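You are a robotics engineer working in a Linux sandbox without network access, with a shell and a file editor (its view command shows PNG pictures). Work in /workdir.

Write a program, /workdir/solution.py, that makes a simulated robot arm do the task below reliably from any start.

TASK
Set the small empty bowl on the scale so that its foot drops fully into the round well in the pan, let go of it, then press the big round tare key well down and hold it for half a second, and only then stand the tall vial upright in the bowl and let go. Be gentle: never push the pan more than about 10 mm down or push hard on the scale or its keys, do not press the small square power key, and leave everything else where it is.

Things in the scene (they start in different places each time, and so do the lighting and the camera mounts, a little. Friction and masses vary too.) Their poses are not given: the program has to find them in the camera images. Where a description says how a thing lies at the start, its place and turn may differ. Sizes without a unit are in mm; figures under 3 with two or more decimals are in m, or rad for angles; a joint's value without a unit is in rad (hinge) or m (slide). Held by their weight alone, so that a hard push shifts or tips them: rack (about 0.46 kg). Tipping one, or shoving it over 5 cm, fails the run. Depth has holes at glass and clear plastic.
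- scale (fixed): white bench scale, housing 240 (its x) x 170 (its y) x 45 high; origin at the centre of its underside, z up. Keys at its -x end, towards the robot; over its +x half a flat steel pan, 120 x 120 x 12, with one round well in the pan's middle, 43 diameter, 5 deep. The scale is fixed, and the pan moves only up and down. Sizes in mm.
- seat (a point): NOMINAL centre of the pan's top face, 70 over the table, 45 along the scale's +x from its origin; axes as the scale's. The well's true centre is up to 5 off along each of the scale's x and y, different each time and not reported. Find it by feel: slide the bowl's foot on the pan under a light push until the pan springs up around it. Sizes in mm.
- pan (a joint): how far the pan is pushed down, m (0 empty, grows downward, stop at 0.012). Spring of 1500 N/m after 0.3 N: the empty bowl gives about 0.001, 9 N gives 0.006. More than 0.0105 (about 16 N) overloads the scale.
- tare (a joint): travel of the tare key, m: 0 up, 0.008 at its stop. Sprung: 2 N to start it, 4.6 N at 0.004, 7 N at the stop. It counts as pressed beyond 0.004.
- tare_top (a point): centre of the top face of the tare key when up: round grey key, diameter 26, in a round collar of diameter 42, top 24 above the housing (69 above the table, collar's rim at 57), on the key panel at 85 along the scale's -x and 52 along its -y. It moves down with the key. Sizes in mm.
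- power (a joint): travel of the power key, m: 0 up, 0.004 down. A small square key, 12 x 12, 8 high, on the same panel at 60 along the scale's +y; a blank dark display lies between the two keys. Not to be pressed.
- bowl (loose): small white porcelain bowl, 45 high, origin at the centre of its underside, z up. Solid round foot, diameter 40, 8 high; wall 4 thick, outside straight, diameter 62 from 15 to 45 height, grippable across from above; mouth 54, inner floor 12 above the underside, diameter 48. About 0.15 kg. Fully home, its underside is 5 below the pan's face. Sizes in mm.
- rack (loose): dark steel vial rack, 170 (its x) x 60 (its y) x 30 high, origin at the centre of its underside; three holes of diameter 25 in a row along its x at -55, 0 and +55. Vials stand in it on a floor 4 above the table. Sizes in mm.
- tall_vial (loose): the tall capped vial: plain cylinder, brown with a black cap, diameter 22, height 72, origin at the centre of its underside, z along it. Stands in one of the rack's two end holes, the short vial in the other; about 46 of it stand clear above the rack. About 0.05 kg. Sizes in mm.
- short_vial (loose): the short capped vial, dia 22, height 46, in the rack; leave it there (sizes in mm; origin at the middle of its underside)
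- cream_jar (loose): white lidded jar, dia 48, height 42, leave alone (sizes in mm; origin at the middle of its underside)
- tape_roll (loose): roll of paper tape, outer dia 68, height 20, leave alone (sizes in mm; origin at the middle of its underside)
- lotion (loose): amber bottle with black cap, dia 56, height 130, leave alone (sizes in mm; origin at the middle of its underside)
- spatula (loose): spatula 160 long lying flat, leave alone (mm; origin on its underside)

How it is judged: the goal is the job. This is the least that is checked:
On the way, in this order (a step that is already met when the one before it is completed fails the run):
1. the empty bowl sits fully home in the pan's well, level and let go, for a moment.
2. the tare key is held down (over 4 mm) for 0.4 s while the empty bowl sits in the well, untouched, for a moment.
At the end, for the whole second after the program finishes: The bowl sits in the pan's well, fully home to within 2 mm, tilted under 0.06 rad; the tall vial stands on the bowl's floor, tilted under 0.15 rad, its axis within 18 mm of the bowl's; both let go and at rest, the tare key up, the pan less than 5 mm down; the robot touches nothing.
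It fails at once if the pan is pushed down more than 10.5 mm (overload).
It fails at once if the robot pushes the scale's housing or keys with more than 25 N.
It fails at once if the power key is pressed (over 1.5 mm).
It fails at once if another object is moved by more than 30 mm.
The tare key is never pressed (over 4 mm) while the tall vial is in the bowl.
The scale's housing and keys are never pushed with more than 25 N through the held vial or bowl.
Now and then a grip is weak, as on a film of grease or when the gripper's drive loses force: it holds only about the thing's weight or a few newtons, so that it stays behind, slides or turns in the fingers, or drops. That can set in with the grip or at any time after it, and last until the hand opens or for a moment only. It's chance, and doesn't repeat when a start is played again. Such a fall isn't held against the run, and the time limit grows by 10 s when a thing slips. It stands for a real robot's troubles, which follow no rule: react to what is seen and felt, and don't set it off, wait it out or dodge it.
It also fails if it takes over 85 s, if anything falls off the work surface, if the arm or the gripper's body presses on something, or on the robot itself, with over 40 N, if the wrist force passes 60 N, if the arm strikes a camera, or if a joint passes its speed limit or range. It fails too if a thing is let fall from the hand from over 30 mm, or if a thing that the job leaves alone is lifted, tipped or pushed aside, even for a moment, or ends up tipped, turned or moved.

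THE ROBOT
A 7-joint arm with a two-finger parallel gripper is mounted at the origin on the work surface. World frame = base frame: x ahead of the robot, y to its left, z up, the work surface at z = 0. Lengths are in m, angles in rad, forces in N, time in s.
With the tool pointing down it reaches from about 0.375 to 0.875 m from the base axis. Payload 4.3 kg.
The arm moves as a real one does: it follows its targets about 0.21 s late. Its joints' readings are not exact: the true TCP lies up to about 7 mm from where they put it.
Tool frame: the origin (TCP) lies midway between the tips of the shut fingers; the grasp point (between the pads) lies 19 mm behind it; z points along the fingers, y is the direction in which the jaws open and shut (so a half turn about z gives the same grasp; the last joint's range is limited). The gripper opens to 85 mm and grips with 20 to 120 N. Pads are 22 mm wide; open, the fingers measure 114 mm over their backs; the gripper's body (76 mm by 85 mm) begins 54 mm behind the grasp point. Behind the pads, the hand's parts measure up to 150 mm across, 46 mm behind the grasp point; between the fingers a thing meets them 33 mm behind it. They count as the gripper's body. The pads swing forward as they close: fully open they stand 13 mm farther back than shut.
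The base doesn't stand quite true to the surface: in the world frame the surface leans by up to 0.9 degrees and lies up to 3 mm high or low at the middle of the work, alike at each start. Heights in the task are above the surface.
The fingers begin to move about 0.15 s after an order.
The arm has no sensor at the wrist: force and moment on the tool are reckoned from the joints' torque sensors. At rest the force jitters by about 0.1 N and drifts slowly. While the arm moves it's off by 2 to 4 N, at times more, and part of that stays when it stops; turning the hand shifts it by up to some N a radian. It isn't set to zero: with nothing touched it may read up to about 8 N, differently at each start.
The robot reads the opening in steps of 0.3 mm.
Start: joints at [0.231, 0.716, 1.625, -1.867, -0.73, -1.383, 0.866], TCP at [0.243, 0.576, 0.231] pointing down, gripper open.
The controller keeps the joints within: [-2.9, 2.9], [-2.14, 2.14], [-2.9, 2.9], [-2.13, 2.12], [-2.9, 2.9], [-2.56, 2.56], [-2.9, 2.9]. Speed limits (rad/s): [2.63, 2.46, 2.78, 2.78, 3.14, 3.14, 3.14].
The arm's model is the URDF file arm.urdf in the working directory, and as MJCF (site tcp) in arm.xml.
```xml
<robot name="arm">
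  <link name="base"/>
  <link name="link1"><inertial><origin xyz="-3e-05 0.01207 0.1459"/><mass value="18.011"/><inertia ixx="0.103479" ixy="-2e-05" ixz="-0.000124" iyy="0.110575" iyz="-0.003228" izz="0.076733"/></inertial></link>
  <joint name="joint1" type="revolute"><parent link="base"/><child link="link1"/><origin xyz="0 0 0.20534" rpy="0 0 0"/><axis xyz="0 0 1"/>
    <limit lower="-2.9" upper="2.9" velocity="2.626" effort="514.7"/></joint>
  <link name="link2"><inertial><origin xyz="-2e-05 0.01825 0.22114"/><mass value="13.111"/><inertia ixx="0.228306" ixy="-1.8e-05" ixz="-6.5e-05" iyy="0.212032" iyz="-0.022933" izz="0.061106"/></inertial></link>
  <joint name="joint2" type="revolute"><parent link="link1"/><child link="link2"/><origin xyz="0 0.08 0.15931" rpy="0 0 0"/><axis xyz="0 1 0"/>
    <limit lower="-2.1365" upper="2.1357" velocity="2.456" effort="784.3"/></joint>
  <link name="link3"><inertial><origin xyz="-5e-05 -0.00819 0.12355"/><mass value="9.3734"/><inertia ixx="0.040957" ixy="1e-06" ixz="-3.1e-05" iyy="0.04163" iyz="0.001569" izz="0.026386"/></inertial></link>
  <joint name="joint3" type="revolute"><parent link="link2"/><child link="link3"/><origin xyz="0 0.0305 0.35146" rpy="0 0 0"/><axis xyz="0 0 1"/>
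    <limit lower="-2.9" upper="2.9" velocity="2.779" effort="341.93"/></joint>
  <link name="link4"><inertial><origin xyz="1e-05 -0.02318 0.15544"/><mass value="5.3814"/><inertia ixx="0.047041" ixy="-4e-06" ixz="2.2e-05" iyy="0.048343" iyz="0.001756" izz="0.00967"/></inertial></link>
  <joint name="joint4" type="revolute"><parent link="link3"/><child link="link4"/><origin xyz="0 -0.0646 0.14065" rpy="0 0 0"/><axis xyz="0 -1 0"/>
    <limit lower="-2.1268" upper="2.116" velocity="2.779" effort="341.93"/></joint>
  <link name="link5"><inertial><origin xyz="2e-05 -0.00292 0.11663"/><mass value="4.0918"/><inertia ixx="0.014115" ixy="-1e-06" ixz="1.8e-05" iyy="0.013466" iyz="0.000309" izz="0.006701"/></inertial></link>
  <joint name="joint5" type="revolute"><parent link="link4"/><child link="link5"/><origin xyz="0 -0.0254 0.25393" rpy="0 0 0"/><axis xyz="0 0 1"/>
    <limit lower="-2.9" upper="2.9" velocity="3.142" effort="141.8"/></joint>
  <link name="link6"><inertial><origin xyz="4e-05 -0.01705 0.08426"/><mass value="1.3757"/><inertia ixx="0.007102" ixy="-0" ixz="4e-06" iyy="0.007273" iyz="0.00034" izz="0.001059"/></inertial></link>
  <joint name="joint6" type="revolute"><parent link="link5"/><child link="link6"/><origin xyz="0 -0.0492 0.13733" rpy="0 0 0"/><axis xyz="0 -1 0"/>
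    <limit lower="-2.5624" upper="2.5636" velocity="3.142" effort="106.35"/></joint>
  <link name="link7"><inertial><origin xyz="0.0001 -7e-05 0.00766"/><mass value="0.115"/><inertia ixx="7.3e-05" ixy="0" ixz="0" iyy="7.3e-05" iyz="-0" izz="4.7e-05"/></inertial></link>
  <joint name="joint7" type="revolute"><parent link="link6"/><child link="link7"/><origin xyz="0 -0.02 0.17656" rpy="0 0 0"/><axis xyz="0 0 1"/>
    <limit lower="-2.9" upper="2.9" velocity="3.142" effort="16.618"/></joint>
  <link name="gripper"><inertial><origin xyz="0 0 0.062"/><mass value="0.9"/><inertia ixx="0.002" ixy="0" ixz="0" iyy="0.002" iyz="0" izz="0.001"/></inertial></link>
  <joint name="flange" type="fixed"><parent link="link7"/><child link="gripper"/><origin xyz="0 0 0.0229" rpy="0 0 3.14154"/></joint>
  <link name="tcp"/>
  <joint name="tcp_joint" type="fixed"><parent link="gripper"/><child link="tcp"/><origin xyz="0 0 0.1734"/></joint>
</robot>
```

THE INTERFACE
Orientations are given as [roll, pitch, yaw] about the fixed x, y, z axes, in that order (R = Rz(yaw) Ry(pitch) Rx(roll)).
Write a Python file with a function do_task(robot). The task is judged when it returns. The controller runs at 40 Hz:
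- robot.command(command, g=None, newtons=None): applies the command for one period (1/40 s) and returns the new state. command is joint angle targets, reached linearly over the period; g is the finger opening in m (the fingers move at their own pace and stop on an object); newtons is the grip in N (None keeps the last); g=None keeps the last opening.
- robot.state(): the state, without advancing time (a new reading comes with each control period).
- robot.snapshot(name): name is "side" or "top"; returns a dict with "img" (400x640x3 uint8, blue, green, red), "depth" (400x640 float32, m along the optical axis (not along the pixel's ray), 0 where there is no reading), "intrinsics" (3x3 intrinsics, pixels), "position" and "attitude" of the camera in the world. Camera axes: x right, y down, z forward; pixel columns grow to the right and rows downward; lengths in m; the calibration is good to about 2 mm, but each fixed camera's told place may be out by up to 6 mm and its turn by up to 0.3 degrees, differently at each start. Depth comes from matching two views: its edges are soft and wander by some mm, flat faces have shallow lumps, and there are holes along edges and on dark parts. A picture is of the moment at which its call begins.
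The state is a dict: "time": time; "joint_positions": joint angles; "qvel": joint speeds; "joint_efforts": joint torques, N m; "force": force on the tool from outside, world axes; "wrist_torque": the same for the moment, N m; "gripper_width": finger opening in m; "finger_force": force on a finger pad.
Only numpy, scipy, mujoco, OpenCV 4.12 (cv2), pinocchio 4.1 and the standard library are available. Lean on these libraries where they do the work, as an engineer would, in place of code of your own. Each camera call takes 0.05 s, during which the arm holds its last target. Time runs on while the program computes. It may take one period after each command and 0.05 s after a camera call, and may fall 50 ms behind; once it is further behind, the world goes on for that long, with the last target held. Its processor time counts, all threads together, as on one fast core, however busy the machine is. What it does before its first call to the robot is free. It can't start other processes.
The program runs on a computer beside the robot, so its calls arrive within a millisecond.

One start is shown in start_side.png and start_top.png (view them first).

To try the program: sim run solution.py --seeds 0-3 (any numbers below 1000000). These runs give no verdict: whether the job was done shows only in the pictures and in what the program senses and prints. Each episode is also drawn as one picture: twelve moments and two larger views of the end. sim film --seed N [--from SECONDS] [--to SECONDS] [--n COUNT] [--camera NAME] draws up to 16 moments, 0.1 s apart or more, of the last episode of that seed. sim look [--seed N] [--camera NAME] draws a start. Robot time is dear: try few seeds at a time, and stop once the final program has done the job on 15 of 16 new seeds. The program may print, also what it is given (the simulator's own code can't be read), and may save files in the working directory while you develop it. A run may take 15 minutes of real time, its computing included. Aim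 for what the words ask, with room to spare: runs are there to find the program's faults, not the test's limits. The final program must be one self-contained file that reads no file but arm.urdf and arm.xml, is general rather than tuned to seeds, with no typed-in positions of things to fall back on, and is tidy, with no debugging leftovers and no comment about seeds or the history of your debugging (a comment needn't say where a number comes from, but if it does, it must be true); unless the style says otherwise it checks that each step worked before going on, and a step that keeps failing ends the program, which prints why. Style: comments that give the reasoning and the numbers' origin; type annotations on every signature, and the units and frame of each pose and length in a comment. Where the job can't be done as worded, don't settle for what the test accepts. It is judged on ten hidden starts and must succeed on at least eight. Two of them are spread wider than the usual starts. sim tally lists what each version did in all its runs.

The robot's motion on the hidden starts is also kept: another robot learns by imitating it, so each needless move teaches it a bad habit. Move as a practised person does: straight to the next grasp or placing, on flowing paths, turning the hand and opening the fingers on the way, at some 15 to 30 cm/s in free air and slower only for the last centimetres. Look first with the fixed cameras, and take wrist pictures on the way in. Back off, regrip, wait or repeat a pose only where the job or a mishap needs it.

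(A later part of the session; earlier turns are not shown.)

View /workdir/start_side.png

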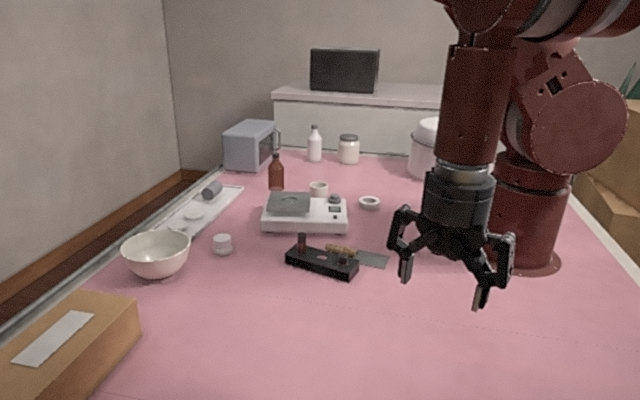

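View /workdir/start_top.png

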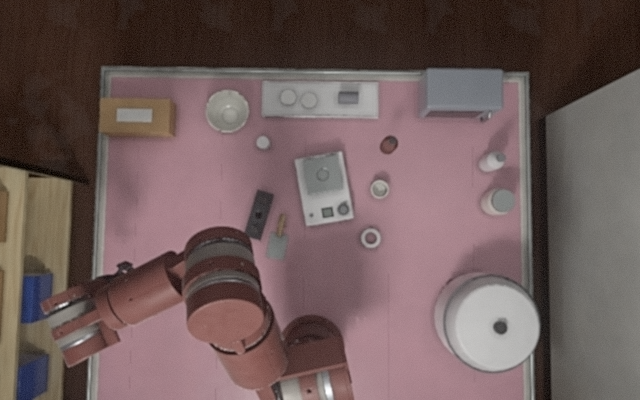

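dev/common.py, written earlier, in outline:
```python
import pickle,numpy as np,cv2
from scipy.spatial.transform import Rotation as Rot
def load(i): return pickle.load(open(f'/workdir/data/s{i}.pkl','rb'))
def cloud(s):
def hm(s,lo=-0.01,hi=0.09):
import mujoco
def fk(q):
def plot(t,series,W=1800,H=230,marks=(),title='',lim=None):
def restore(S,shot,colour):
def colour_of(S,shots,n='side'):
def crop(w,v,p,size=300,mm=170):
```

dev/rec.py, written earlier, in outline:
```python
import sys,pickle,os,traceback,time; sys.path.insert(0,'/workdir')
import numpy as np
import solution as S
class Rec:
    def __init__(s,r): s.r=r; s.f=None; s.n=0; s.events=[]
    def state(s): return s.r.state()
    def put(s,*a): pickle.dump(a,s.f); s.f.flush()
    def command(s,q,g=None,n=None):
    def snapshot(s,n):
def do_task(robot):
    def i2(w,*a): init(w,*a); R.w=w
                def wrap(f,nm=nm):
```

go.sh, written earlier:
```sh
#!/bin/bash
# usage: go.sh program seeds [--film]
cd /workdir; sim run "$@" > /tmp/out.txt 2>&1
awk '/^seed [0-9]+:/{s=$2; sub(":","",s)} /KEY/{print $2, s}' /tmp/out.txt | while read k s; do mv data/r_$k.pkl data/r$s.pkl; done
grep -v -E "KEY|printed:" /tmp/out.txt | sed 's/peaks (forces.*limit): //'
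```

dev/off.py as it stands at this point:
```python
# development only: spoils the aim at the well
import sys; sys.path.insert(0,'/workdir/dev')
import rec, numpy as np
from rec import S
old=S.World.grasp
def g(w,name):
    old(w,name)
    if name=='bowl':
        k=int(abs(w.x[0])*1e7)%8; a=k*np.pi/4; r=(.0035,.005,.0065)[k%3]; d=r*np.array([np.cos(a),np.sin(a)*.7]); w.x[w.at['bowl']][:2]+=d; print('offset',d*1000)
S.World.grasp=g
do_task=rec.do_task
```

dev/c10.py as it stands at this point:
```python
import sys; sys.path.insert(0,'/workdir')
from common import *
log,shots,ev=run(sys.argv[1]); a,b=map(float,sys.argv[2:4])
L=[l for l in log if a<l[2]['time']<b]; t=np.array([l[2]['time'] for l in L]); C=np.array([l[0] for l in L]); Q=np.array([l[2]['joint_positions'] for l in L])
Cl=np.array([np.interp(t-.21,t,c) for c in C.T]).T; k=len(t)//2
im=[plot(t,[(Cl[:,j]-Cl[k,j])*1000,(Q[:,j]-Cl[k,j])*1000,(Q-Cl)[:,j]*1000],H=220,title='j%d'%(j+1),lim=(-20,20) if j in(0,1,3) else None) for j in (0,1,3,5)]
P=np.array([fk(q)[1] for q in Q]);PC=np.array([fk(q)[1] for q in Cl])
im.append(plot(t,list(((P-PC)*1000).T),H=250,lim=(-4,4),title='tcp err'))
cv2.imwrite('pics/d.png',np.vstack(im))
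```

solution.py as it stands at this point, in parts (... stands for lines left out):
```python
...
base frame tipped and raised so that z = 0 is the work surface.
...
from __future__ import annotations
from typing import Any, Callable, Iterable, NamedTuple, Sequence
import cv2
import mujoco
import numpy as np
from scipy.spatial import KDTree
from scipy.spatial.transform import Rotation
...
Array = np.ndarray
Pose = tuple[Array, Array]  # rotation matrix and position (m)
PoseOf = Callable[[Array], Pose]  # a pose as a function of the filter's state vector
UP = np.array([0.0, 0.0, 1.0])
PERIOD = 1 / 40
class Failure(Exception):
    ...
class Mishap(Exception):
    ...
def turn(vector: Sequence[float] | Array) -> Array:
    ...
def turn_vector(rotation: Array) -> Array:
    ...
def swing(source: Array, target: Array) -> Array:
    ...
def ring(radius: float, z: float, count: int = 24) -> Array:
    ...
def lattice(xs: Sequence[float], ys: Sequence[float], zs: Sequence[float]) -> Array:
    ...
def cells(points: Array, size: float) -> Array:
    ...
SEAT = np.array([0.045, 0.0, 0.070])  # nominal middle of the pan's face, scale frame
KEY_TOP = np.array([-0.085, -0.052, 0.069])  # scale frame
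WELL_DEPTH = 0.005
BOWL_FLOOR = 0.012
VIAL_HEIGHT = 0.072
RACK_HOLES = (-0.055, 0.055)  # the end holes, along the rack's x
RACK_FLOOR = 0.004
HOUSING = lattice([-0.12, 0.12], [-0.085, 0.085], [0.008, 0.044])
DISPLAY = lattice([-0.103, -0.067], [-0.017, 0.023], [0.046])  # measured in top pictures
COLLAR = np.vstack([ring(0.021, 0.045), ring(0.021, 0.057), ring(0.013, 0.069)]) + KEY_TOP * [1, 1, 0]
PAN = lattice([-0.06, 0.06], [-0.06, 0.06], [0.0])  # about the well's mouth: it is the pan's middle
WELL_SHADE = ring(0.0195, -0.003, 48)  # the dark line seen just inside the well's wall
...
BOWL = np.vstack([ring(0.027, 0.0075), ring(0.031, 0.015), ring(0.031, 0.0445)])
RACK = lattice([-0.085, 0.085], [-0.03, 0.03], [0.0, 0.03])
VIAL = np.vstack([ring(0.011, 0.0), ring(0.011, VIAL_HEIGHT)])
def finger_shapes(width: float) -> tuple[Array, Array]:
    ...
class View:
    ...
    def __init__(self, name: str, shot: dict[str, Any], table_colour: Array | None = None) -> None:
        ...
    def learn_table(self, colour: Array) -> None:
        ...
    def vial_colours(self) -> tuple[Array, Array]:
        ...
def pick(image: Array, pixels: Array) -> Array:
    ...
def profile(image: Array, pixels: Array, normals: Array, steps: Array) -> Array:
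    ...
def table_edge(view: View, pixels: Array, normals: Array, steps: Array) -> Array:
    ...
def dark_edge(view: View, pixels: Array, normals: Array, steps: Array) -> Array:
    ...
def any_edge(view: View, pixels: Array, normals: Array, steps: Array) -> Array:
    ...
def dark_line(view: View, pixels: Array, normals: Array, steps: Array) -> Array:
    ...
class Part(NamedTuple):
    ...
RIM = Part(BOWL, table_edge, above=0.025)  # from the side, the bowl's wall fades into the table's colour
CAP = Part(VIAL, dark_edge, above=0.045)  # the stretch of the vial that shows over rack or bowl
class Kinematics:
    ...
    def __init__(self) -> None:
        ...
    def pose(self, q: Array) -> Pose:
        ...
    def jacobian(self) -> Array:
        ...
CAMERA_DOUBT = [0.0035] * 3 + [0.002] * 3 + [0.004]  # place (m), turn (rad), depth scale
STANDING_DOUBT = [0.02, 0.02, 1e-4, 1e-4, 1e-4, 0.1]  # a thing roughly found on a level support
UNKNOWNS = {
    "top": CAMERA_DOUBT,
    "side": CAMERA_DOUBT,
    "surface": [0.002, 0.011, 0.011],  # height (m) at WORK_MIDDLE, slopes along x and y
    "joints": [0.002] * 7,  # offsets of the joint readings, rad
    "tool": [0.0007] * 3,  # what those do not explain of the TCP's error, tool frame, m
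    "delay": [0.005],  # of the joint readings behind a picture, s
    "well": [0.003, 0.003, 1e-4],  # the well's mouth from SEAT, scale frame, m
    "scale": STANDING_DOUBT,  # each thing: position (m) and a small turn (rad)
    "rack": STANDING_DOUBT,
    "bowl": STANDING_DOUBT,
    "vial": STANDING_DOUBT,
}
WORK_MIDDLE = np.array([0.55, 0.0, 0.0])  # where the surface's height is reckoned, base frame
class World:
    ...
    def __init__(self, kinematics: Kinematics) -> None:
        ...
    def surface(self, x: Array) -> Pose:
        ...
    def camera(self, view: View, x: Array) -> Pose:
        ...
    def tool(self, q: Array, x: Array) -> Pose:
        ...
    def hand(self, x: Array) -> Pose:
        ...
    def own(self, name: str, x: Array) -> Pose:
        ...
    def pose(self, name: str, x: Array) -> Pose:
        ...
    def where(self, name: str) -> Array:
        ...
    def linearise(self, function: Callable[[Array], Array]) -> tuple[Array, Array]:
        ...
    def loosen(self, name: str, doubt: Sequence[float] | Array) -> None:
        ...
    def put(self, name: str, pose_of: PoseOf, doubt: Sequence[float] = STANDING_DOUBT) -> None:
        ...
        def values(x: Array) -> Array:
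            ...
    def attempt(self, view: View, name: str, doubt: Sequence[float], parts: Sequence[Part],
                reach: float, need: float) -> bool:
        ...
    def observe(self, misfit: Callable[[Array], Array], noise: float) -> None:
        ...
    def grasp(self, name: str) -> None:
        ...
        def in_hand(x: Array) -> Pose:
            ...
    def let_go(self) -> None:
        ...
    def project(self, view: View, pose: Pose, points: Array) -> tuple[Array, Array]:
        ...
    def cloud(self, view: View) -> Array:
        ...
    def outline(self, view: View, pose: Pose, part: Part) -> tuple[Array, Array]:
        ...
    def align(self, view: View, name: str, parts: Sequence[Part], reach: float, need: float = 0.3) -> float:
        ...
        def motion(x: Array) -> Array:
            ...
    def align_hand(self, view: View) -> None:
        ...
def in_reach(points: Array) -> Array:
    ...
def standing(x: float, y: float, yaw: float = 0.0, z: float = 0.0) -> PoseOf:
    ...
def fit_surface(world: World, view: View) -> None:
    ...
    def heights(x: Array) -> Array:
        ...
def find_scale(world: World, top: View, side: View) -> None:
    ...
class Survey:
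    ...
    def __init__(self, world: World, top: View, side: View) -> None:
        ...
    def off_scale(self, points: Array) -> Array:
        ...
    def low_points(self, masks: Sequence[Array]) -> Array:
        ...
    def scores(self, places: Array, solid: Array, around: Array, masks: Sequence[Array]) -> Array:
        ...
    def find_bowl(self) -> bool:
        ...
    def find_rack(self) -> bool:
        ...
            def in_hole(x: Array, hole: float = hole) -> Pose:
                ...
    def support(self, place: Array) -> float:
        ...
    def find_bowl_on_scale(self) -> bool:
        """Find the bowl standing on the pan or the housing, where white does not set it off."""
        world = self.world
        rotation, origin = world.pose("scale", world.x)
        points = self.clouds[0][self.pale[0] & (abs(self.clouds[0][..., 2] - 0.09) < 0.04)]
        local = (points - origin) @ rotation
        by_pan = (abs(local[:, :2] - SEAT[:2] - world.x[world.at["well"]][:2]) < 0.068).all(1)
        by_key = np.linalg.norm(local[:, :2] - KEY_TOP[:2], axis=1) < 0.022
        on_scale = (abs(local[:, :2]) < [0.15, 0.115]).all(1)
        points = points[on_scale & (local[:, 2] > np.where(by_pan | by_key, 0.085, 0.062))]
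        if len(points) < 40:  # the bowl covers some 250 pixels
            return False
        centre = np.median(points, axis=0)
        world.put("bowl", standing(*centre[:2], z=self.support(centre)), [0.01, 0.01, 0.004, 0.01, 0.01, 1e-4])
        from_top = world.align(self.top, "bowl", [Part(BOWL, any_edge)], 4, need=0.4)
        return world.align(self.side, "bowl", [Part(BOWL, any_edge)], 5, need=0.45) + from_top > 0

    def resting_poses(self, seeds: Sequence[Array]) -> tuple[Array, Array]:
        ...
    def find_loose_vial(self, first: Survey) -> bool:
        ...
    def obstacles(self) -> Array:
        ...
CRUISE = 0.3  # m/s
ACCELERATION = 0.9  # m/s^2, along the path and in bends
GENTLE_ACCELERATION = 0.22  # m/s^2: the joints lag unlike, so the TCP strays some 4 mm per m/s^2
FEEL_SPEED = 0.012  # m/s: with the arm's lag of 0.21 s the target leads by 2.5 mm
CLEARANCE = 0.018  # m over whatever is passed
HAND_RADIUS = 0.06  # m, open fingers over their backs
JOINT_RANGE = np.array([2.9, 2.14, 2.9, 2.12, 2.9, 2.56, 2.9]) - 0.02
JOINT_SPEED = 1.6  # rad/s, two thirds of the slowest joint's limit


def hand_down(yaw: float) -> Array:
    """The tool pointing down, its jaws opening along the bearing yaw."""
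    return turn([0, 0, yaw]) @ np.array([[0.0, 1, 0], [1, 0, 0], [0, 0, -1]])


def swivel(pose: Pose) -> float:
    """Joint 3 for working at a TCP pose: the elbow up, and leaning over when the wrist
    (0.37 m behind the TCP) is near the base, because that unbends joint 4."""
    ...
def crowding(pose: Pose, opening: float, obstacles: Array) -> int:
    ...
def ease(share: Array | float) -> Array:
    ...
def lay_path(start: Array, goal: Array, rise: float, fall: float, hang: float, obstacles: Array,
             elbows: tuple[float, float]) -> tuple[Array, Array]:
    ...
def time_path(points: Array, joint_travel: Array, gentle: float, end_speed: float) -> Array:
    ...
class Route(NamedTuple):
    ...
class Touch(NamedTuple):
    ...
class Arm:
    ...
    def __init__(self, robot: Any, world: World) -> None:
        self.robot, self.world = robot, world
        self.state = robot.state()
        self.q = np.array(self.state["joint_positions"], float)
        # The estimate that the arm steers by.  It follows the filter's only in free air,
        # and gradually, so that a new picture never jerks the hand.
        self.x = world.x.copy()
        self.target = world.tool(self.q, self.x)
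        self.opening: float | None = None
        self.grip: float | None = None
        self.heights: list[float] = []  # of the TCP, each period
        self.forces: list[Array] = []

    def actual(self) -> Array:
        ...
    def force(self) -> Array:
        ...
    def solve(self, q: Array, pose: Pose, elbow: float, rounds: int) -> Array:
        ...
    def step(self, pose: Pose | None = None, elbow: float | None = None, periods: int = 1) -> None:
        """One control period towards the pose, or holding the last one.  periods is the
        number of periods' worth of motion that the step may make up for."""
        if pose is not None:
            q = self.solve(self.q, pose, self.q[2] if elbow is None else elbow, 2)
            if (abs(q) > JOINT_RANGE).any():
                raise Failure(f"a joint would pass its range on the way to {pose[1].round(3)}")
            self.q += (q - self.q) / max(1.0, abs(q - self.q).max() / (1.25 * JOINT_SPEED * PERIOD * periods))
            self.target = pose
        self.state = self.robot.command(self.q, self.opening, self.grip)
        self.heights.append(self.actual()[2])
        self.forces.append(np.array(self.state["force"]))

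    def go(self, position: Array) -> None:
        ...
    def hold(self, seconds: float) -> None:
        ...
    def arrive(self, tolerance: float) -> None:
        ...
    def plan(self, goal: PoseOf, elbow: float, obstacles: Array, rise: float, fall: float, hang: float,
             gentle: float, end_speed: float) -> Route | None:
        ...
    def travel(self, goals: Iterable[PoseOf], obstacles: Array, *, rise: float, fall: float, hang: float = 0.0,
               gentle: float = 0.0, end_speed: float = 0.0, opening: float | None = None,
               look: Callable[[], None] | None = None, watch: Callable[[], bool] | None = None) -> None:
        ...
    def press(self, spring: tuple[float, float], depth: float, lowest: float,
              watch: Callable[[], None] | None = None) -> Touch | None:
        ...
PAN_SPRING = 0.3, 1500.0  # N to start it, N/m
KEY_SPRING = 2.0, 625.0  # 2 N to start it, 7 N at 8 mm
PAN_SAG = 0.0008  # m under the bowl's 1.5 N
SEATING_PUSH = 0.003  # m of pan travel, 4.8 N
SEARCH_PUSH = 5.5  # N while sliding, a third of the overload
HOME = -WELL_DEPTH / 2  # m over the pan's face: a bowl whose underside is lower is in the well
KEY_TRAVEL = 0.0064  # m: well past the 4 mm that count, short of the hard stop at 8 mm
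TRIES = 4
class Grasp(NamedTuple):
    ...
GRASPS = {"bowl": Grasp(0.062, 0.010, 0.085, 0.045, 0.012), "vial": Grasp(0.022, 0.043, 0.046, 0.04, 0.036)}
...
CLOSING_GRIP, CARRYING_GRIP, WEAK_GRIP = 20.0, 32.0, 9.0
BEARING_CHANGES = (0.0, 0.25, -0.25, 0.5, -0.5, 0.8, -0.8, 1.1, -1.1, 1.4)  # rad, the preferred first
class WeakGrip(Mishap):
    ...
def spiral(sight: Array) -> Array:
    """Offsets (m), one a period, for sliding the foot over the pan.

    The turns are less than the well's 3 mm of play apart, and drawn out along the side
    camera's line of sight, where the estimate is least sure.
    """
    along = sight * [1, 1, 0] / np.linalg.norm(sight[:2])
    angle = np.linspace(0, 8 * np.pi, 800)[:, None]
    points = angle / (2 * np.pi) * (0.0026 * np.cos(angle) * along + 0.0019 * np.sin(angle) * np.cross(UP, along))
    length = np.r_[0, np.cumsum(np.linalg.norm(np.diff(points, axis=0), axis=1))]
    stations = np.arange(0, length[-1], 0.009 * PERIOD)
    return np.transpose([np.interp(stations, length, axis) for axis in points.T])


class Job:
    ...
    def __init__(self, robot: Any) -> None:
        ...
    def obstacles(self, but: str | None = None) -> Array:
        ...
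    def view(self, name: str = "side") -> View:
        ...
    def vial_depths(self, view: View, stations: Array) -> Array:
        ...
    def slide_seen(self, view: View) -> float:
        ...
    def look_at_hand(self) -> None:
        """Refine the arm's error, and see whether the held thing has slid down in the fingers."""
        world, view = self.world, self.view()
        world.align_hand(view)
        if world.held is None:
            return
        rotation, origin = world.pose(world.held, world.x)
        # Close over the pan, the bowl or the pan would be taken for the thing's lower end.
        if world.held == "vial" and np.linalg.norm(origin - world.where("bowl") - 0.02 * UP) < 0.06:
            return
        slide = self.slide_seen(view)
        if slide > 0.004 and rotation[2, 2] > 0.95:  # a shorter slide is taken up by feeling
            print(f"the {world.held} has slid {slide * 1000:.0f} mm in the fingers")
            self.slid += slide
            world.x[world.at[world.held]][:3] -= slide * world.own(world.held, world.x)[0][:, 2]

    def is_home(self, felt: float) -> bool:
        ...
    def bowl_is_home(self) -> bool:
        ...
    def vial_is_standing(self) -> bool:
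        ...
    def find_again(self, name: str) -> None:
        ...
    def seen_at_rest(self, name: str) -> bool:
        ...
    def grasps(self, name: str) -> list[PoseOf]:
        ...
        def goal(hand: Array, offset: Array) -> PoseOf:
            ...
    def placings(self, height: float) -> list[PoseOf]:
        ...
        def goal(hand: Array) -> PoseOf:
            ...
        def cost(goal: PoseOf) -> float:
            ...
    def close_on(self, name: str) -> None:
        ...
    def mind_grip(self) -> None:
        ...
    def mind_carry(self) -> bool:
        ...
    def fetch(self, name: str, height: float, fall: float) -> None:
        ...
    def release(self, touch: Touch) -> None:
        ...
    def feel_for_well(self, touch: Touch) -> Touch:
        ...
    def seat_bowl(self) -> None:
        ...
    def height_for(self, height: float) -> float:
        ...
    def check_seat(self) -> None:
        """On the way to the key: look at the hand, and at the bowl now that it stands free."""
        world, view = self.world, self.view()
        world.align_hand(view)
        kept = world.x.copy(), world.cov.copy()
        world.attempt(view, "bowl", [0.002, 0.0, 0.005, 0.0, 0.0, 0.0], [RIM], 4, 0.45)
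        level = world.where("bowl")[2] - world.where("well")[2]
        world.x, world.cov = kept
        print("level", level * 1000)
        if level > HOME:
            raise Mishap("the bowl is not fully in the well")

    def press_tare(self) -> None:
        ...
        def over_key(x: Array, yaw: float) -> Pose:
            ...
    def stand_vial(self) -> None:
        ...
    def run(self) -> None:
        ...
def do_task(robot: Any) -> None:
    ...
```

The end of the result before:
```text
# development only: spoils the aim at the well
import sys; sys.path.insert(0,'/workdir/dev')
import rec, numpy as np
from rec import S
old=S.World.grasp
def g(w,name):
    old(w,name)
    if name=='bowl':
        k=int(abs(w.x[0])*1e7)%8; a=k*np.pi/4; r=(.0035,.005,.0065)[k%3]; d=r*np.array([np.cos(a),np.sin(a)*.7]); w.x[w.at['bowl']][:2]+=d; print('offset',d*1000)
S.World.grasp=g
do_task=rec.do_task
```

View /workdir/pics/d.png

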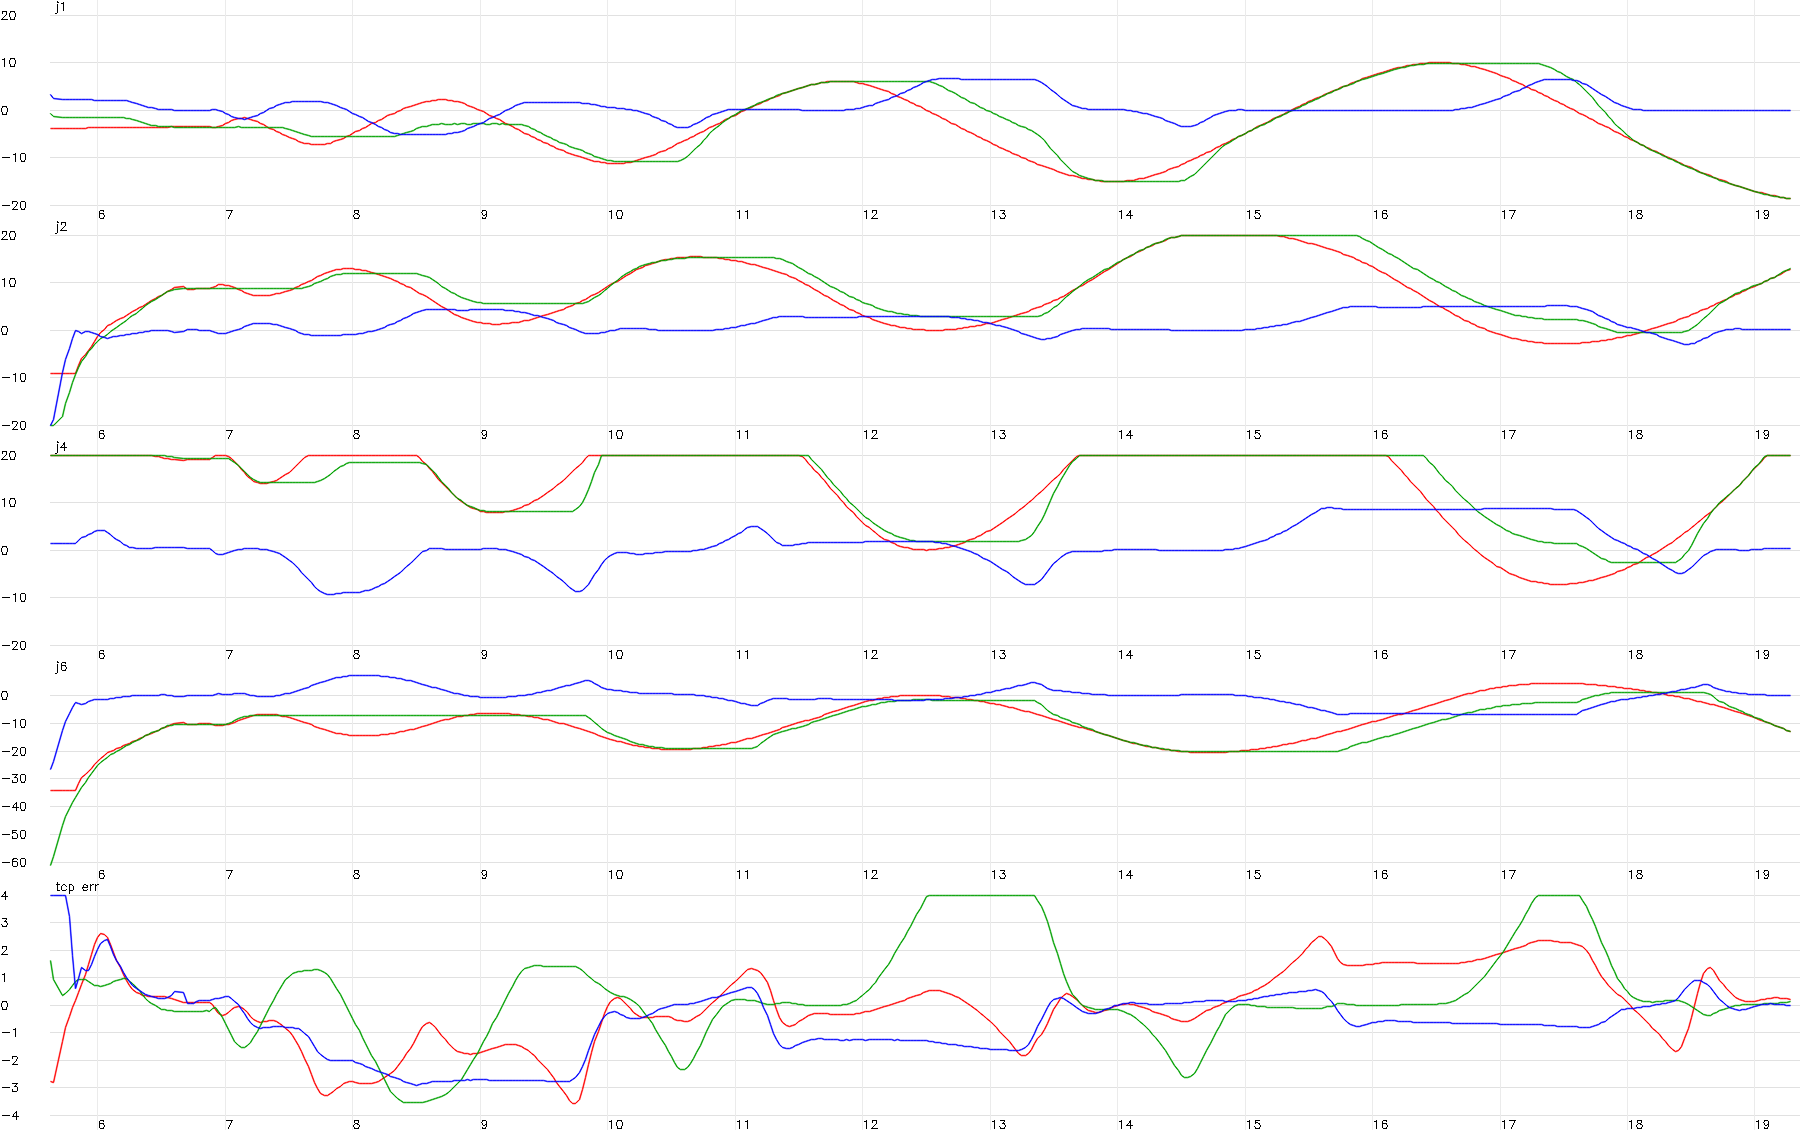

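```bash
cd /workdir && ls data | grep '^r' | tr '\n' ' '; cat > dev/c11.py <<'E'
import sys; sys.path.insert(0,'/workdir')
from common import *
from scipy.optimize import least_squares
np.set_printoptions(precision=2,suppress=True,linewidth=200)
def sim(c,q0,I0,D,T,free):
    q=q0;I=I0;o=[]
    for ci,f in zip(c,free):
        u=ci-q+I
        if abs(u)>D/2: q+=u-np.sign(u)*D/2
        I+=(ci-q)/T*.025*f; o.append(q)
    return np.array(o)
for i in sys.argv[1:]:
    log,shots,ev=run(i)
    for k,(a,n) in enumerate(ev):
        if n!='feel_for_well': continue
        b=ev[k+1][0]
        if b-a<2: continue
        T=np.array([l[2]['time'] for l in log]); C=np.array([l[0] for l in log]); Q=np.array([l[2]['joint_positions'] for l in log]); F=np.array([l[2]['force'] for l in log])
        m=(T>a)&(T<b); t=T[m]; f0=np.median(F[(T>a-.9)&(T<a-.5)],0); push=F[m,2]-f0[2]
        best=None
        for thr in np.arange(2,9,.5):
            res=[];cost=0
            for j in (0,1,3,5):
                c=np.interp(t-.21,T,C[:,j])*1000;q=Q[m,j]*1000
                r=min((least_squares(lambda p:sim(c,q[0],p[0],p[1],p[2],push<thr)-q,[s,6,.3],bounds=([-8,0,.05],[8,20,3]),diff_step=1e-2) for s in(-3,3)),key=lambda r:r.cost); res.append(r.x[1:]); cost+=r.cost
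            if best is None or cost<best[0]: best=cost,thr,np.array(res)
        print(i,'dur %.1f'%(b-a),'rms %.2f'%np.sqrt(best[0]*2/4/len(t)),'thr',best[1],'D',best[2][:,0],'T',best[2][:,1])
E
python dev/c11.py 12 13 14 15 16 17
```

```text
r0.pkl r1.pkl r10 r11 r12 r13 r14 r15 r16 r17 r18 r19 r2.pkl r20 r3.pkl r5.pkl r6.pkl r7 r8 r9 12 dur 2.2 rms 0.49 thr 7.5 D [ 8.31  6.27 11.25  6.65] T [0.19 0.26 0.2  0.33]
14 dur 6.6 rms 0.29 thr 7.0 D [ 9.7   6.92 11.94  6.85] T [0.16 0.16 0.16 0.26]
15 dur 4.8 rms 0.15 thr 6.0 D [6.79 5.12 9.25 6.88] T [2.14 0.27 0.68 0.56]
16 dur 9.0 rms 0.15 thr 2.0 D [6.61 5.1  8.91 7.05] T [1.41 0.2  0.53 0.36]
17 dur 12.7 rms 1.23 thr 4.5 D [3.85 4.53 8.23 6.22] T [0.05 0.17 0.17 0.21]
```

```bash
cd /workdir && cat > dev/c12.py <<'E'
import sys; sys.path.insert(0,'/workdir')
from common import *
import solution as S
np.set_printoptions(precision=1,suppress=True,linewidth=200,floatmode='fixed')
for i in sys.argv[1:]:
    log,shots,ev=run(i); col=colour_of(S,shots); side=[s for s in shots[2:] if s[0]=='side']; T=np.array([s[1]['time'] for s in side])
    rel=[t for t,n in ev if n=='release'][0]; k=np.searchsorted(T,rel)
    for j in (k,k+1,k+2,k+3):
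        o=[]
        for d in ([.002,.002,.003,.1,.1,0],):
            w,v=restore(S,side[j],col); w.loosen('bowl',d); sh=w.align(v,'bowl',[S.Part(S.BOWL,S.any_edge)],4,.3)
            r,p=w.pose('bowl',w.x); J=w.linearise(lambda x:w.pose('bowl',x)[0][:2,2])[1]
            print(i,'%.1f'%T[j],'share %.2f'%sh,'off',(p-w.where('well'))*1000,'tilt',r[:2,2]*100,'sd',np.sqrt(np.diag(J@w.cov@J.T))*100,'hand',(w.where('hand')-p)*100)
E
python dev/c12.py 7 8 9 10 11 12 13 14 15 16 17 18 19 20 2>&1
```

```text
7 7.6 share 0.82 off [ 0.4  0.5 -6.7] tilt [ 3.5 -9.9] sd [2.8 2.9] hand [-8.2 -2.4  6.7]
7 7.9 share 0.88 off [ 0.1  0.5 -6.7] tilt [  4.8 -10.0] sd [2.6 2.8] hand [-12.9  -3.8   3.6]
7 10.3 share 0.88 off [ 0.4  0.6 -6.9] tilt [  3.5 -10.9] sd [2.5 2.7] hand [-11.8 -12.1   5.7]
7 10.9 share 0.88 off [ 0.3  0.6 -6.9] tilt [  3.1 -10.8] sd [2.5 2.7] hand [ -8.6 -29.9   6.4]
8 8.9 share 0.83 off [ 1.6  0.3 -4.8] tilt [-4.5 -2.2] sd [3.1 3.1] hand [-7.8 -4.1  6.6]
8 9.3 share 0.79 off [ 0.9  0.0 -4.4] tilt [ 0.3 -1.9] sd [3.1 3.0] hand [-12.1  -6.5   3.4]
8 11.3 share 0.77 off [ 1.4  0.2 -4.7] tilt [-2.4 -2.8] sd [3.3 3.1] hand [-12.9  -6.9   3.3]
8 11.9 share 0.72 off [ 1.3  0.3 -5.0] tilt [-4.5 -4.1] sd [3.2 3.5] hand [-8.0  8.4  6.5]
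9 9.0 share 1.00 off [-0.2  0.1 -5.4] tilt [ 1.4 -4.2] sd [2.7 2.6] hand [-7.2 -4.3  6.5]
9 9.4 share 1.00 off [-0.0  0.1 -5.3] tilt [ 0.5 -4.3] sd [2.6 2.7] hand [-11.6  -7.1   3.5]
9 12.0 share 1.00 off [-0.0  0.1 -5.3] tilt [ 0.4 -3.7] sd [2.6 2.6] hand [-16.3   2.1   5.1]
9 12.6 share 1.00 off [ 0.1  0.1 -5.3] tilt [ 0.4 -4.1] sd [2.8 2.7] hand [-23.6  18.5   5.8]
10 7.8 share 1.00 off [-0.6 -0.2 -4.5] tilt [-0.2 -0.5] sd [2.6 2.7] hand [-8.4 -1.8  6.2]
10 8.2 share 1.00 off [-0.3 -0.2 -4.5] tilt [-0.9 -1.5] sd [2.6 2.8] hand [-13.1  -2.4   3.1]
10 10.6 share 1.00 off [-0.5 -0.1 -4.9] tilt [ 0.0 -2.6] sd [2.7 2.8] hand [ -9.0 -12.6   5.9]
10 11.1 share 1.00 off [-0.5 -0.2 -4.7] tilt [-0.6 -2.3] sd [2.7 2.8] hand [ -3.1 -25.3   4.2]
11 8.2 share 0.80 off [-1.1  0.2 -7.9] tilt [ 2.4 -6.3] sd [3.0 3.2] hand [-8.1 -1.9  6.8]
11 8.5 share 0.72 off [ 0.9  0.5 -7.2] tilt [-3.1 -4.9] sd [3.3 3.2] hand [-13.1  -2.3   3.6]
11 11.4 share 0.83 off [-1.5  0.2 -7.7] tilt [ 1.2 -9.0] sd [3.2 3.2] hand [-16.8 -17.4   6.5]
11 11.9 share 0.85 off [-0.5  0.5 -7.7] tilt [ -0.1 -11.3] sd [3.1 3.0] hand [-19.9 -31.2   4.6]
12 10.2 share 0.92 off [ -0.2   1.2 -11.4] tilt [3.2 2.6] sd [3.0 2.9] hand [-8.3 -1.8  7.1]
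12 10.5 share 0.90 off [ -0.3   1.1 -11.3] tilt [3.6 3.2] sd [2.9 2.8] hand [-13.1  -2.5   3.9]
12 13.3 share 0.92 off [ -0.1   1.2 -11.2] tilt [3.1 2.3] sd [3.1 2.9] hand [-15.0 -11.7   6.7]
12 13.8 share 0.92 off [ -0.1   1.2 -11.2] tilt [2.8 3.2] sd [2.9 2.8] hand [-18.1 -25.4   5.0]
13 12.2 share 1.00 off [-0.7 -0.5 -4.0] tilt [-0.7 -0.5] sd [2.6 2.6] hand [-7.5 -2.5  6.5]
13 12.5 share 1.00 off [-0.9 -0.5 -4.1] tilt [ 0.4 -1.3] sd [2.6 2.6] hand [-12.4  -4.0   3.5]
13 14.8 share 1.00 off [-0.7 -0.4 -4.1] tilt [-1.1 -0.9] sd [2.6 2.6] hand [-13.7  -5.4   2.9]
13 15.4 share 1.00 off [-0.8 -0.5 -4.1] tilt [-1.0 -0.1] sd [2.6 2.6] hand [-20.1 -20.8   5.8]
14 60.5 share 0.72 off [ 1.3  0.7 -6.6] tilt [-4.0  3.5] sd [2.8 3.6] hand [-7.5 -4.7  6.8]
14 60.8 share 0.72 off [ 1.2  0.6 -6.4] tilt [-3.7  2.6] sd [2.6 3.2] hand [-11.6  -7.4   3.8]
14 63.6 share 0.69 off [ 1.0  0.5 -6.7] tilt [-4.6  6.6] sd [2.7 3.6] hand [ -8.0 -19.1   5.9]
14 64.1 share 0.72 off [ 0.8  0.4 -6.8] tilt [-3.7  8.1] sd [2.9 3.3] hand [ -3.0 -32.3   4.2]
15 12.4 share 0.81 off [ 0.3  0.1 -6.2] tilt [-2.3  3.9] sd [2.9 2.8] hand [-8.2 -1.3  6.6]
15 12.8 share 0.83 off [ 0.2  0.1 -6.2] tilt [-1.9  2.6] sd [2.9 2.8] hand [-13.3  -1.7   3.7]
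15 15.2 share 0.85 off [ 0.3  0.1 -6.3] tilt [-2.5  3.0] sd [2.9 2.8] hand [-14.0  -2.8   3.2]
15 15.8 share 0.83 off [ 0.2  0.1 -6.3] tilt [-1.6  3.1] sd [2.7 2.8] hand [-16.0 -19.1   6.2]
16 17.2 share 0.64 off [ 1.7  0.4 -5.4] tilt [ 4.4 -3.5] sd [3.2 3.2] hand [-8.6 -2.8  6.6]
16 17.6 share 0.62 off [ 2.5  0.6 -5.1] tilt [ 0.9 -4.9] sd [3.4 3.3] hand [-13.3  -3.7   3.5]
16 19.9 share 0.65 off [ 2.5  0.5 -5.0] tilt [ 1.7 -6.3] sd [3.1 3.3] hand [-14.1  -5.6   4.1]
16 20.5 share 0.67 off [ 2.0  0.5 -5.7] tilt [ 4.4 -3.1] sd [3.0 3.3] hand [-18.3 -21.6   6.4]
17 29.3 share 1.00 off [ 0.1 -0.9 -0.2] tilt [-2.2 14.5] sd [2.6 2.7] hand [-7.7 -2.6  6.1]
17 29.6 share 1.00 off [ 0.2 -0.9 -0.2] tilt [-2.5 13.6] sd [2.6 2.7] hand [-12.4  -4.3   3.1]
17 32.2 share 1.00 off [ 0.5 -0.8 -0.2] tilt [-3.7 13.6] sd [2.6 2.7] hand [-15.2  -8.9   4.9]
17 32.7 share 1.00 off [ 0.1 -0.9 -0.2] tilt [-2.8 14.6] sd [2.6 2.7] hand [-21.7 -21.3   4.2]
18 7.6 share 0.70 off [ 0.5 -0.1 -3.7] tilt [-1.1 -1.1] sd [3.6 3.2] hand [-8.5 -1.7  6.6]
18 8.0 share 0.88 off [ 0.6  0.5 -6.4] tilt [ 0.2 -9.2] sd [3.0 2.8] hand [-13.7  -2.7   3.9]
18 10.7 share 0.88 off [-0.0 -0.2 -4.1] tilt [ 0.6 -0.2] sd [2.8 3.0] hand [-12.8 -12.3   6.1]
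18 11.2 share 0.80 off [ 0.9  0.0 -3.7] tilt [-2.7  0.9] sd [3.3 2.9] hand [-11.1 -26.6   4.5]
19 7.7 share 0.53 off [-0.7 -0.1 -7.1] tilt [0.5 6.9] sd [3.0 5.2] hand [-7.9 -1.6  6.9]
19 8.0 share 0.60 off [-0.5  0.2 -7.5] tilt [0.6 8.1] sd [2.7 3.4] hand [-13.0  -2.5   4.0]
19 10.7 share 0.55 off [-0.7  0.0 -7.3] tilt [0.8 4.8] sd [3.5 5.1] hand [-16.5 -10.1   5.9]
19 11.3 share 0.60 off [-0.6  0.1 -7.5] tilt [-0.3  9.9] sd [2.7 3.3] hand [-24.1 -26.4   6.7]
20 10.4 share 0.87 off [ 1.8  0.8 -6.5] tilt [-4.1 -6.0] sd [3.0 2.8] hand [-7.6 -2.8  6.7]
20 10.8 share 0.84 off [ 1.5  0.6 -6.2] tilt [-2.2 -4.2] sd [3.0 2.9] hand [-12.4  -4.8   3.7]
20 13.6 share 0.93 off [ 0.6  0.6 -6.8] tilt [-0.6 -9.1] sd [2.9 2.7] hand [-12.5   8.8   6.0]
20 14.2 share 0.60 off [ 1.8  0.6 -6.3] tilt [-1.5 -4.9] sd [3.3 4.0] hand [-12.9  26.7   6.2]
```

```bash
cd /workdir && sed -e 's/for j in (0,1,3,5)\]/for j in (0,1,3,4,5,6)]/; s/H=220/H=170/' dev/c10.py > dev/c10b.py && python - <<'E'
import sys; sys.path.insert(0,'/workdir/dev')
from common import *
print(run(16)[2][:6])
E
python dev/c10b.py 16 7.5 16
```

View /workdir/pics/d.png

```text
[(0.2667, 'travel'), (2.7667, 'close_on'), (3.1167, 'travel'), (5.6167, 'press'), (6.4167, 'feel_for_well'), (15.3917, 'press')]
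```

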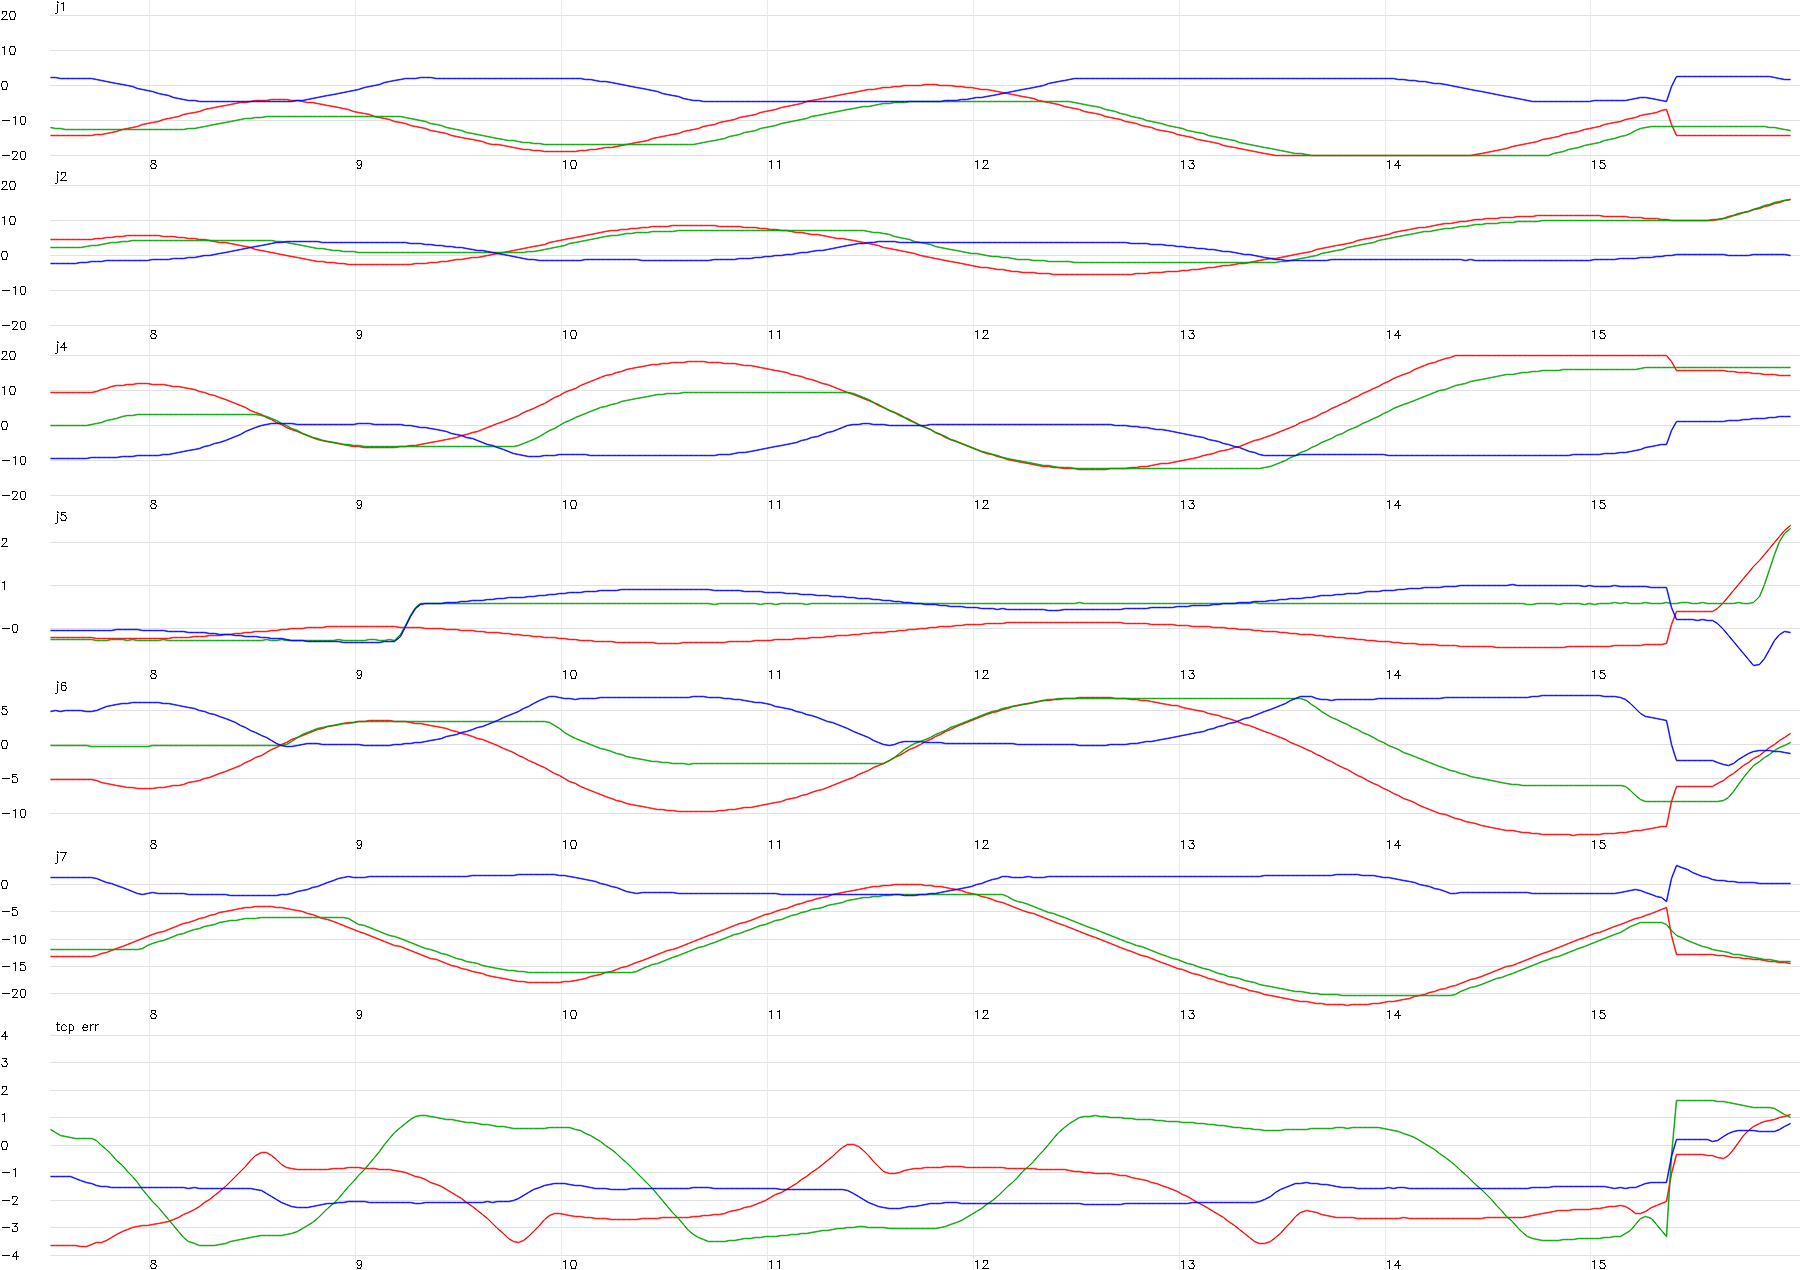

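```bash
cd /workdir && cp solution.py dev/v2.py && python - <<'E'
s=open('solution.py').read()
def rep(a,b):
    global s
    assert s.count(a)==1,(s.count(a),a)
    s=s.replace(a,b)
rep('''JOINT_SPEED = 1.6  # rad/s, two thirds of the slowest joint's limit
''','''JOINT_SPEED = 1.6  # rad/s, two thirds of the slowest joint's limit
# rad: friction holds a joint still until its target has come back this far, which is up to 4 mm at
# the TCP.  Measured while sliding on the pan, where joints 3 and 5 hardly move.
DEAD_BAND = np.array([0.0066, 0.0051, 0.0, 0.009, 0.0, 0.0069, 0.0034])
''')
rep('''        self.target = world.tool(self.q, self.x)
        self.opening: float''','''        self.target = world.tool(self.q, self.x)
        self.sense = np.zeros(7)  # which way each joint last turned, -1 to 1
        self.opening: float''')
rep('''            self.q += (q - self.q) / max(1.0, abs(q - self.q).max() / (1.25 * JOINT_SPEED * PERIOD * periods))
            self.target = pose
        self.state = self.robot.command(self.q, self.opening, self.grip)
''','''            change = (q - self.q) / max(1.0, abs(q - self.q).max() / (1.25 * JOINT_SPEED * PERIOD * periods))
            self.q += change
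            # A joint that turns back is led across its dead band within the first half milliradian.
            self.sense = np.clip(self.sense + change / 0.00025, -1, 1)
            self.target = pose
        self.state = self.robot.command(self.q + self.sense * DEAD_BAND / 2, self.opening, self.grip)
''')
rep('''    camera's line of sight, where the estimate is least sure.
    """
    along = sight * [1, 1, 0] / np.linalg.norm(sight[:2])
    angle = np.linspace(0, 8 * np.pi, 800)[:, None]
    points = angle / (2 * np.pi) * (0.0026 * np.cos(angle) * along + 0.0019 * np.sin(angle) * np.cross(UP, along))
''','''    camera's line of sight, where the estimate is least sure.  Four turns lead outwards,
    and four more back in, across the gaps.
    """
    along = sight * [1, 1, 0] / np.linalg.norm(sight[:2])
    turns = np.linspace(0, 8, 1600)[:, None]
    angle, size = 2 * np.pi * turns, np.minimum(turns, 8 - turns)
    points = size * (0.0024 * np.cos(angle) * along + 0.0018 * np.sin(angle) * np.cross(UP, along))
''')
rep('''        world.attempt(view, "bowl", [0.002, 0.0, 0.005, 0.0, 0.0, 0.0], [RIM], 4, 0.45)
''','''        # Beside the well's middle it would have tipped in, so the match is free to tilt it.
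        world.attempt(view, "bowl", [0.002, 0.002, 0.003, 0.1, 0.1, 0.0], [Part(BOWL, any_edge)], 4, 0.45)
''')
rep('''        if level > HOME:
''','''        if level > HOME + 0.0005:  # the camera alone must be surer than camera and feel together
''')
rep('''        from_top = world.align(self.top, "bowl", [Part(BOWL, any_edge)], 4, need=0.4)
''','''        if np.linalg.norm(centre[:2] - world.where("well")[:2]) < 0.012:
            world.loosen("bowl", [0.0, 0.0, 0.0, 0.07, 0.07, 0.0])  # one side of its foot may have tipped in
        from_top = world.align(self.top, "bowl", [Part(BOWL, any_edge)], 4, need=0.4)
''')
rep('''        if slide > 0.004 and rotation[2, 2] > 0.95:  # a shorter slide is taken up by feeling
''','''        # A short slide is taken up by feeling.  A grip that was never felt weak needs more proof.
        if slide > (0.004 if self.was_weak else 0.008) and rotation[2, 2] > 0.95:
''')
open('solution.py','w').write(s)
E
cat > dev/off2.py <<'E'
import sys; sys.path.insert(0,'/workdir/dev')
import off
from rec import S
def stop(self): raise S.Failure('dev stop')
S.Job.stand_vial=stop
do_task=off.do_task
E
dev/go.sh dev/off.py --seeds 21-22
```

```text
seed 21: ran (19.19 s, 0.14 s of it while the program computed)
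  {'wrist_N': 21.53, 'joint_speed': 0.39}
    offset [ 3.53553391 -2.47487373]
    seen -4.370893137590453
    felt -4.363924845474598
    level -6.601690882576089
    level -6.628329858194338
    key -1.0075571838171067 7.312616268798609 [3.48919708 2.06559612 5.17847046]
    vial 0.832763353784613 0.0
    stand 0.44407098148679935
    Done: the bowl is in the well, the scale is tared and the vial stands in the bowl.
seed 22: ran (19.99 s, 0.19 s of it while the program computed)
  {'wrist_N': 31.4, 'joint_speed': 0.55}
    offset [-5.0000000e+00  4.2862638e-16]
    seen -2.076350346587055
    felt 1.1968423963091002
    level -4.504261311141663
    level -4.478892033376702
    key 1.2692705475238208 7.321211960452281 [4.39875873 3.22086136 5.89636572]
    the grip on the vial is weak: taking it again
    vial -0.6353313070392164 0.0
    stand -0.37333597108846206
    Done: the bowl is in the well, the scale is tared and the vial stands in the bowl.
seed 21 drawn, picture: /workdir/pics/film_74_21.png
seed 22 drawn, picture: /workdir/pics/film_74_22.png
2 run
```

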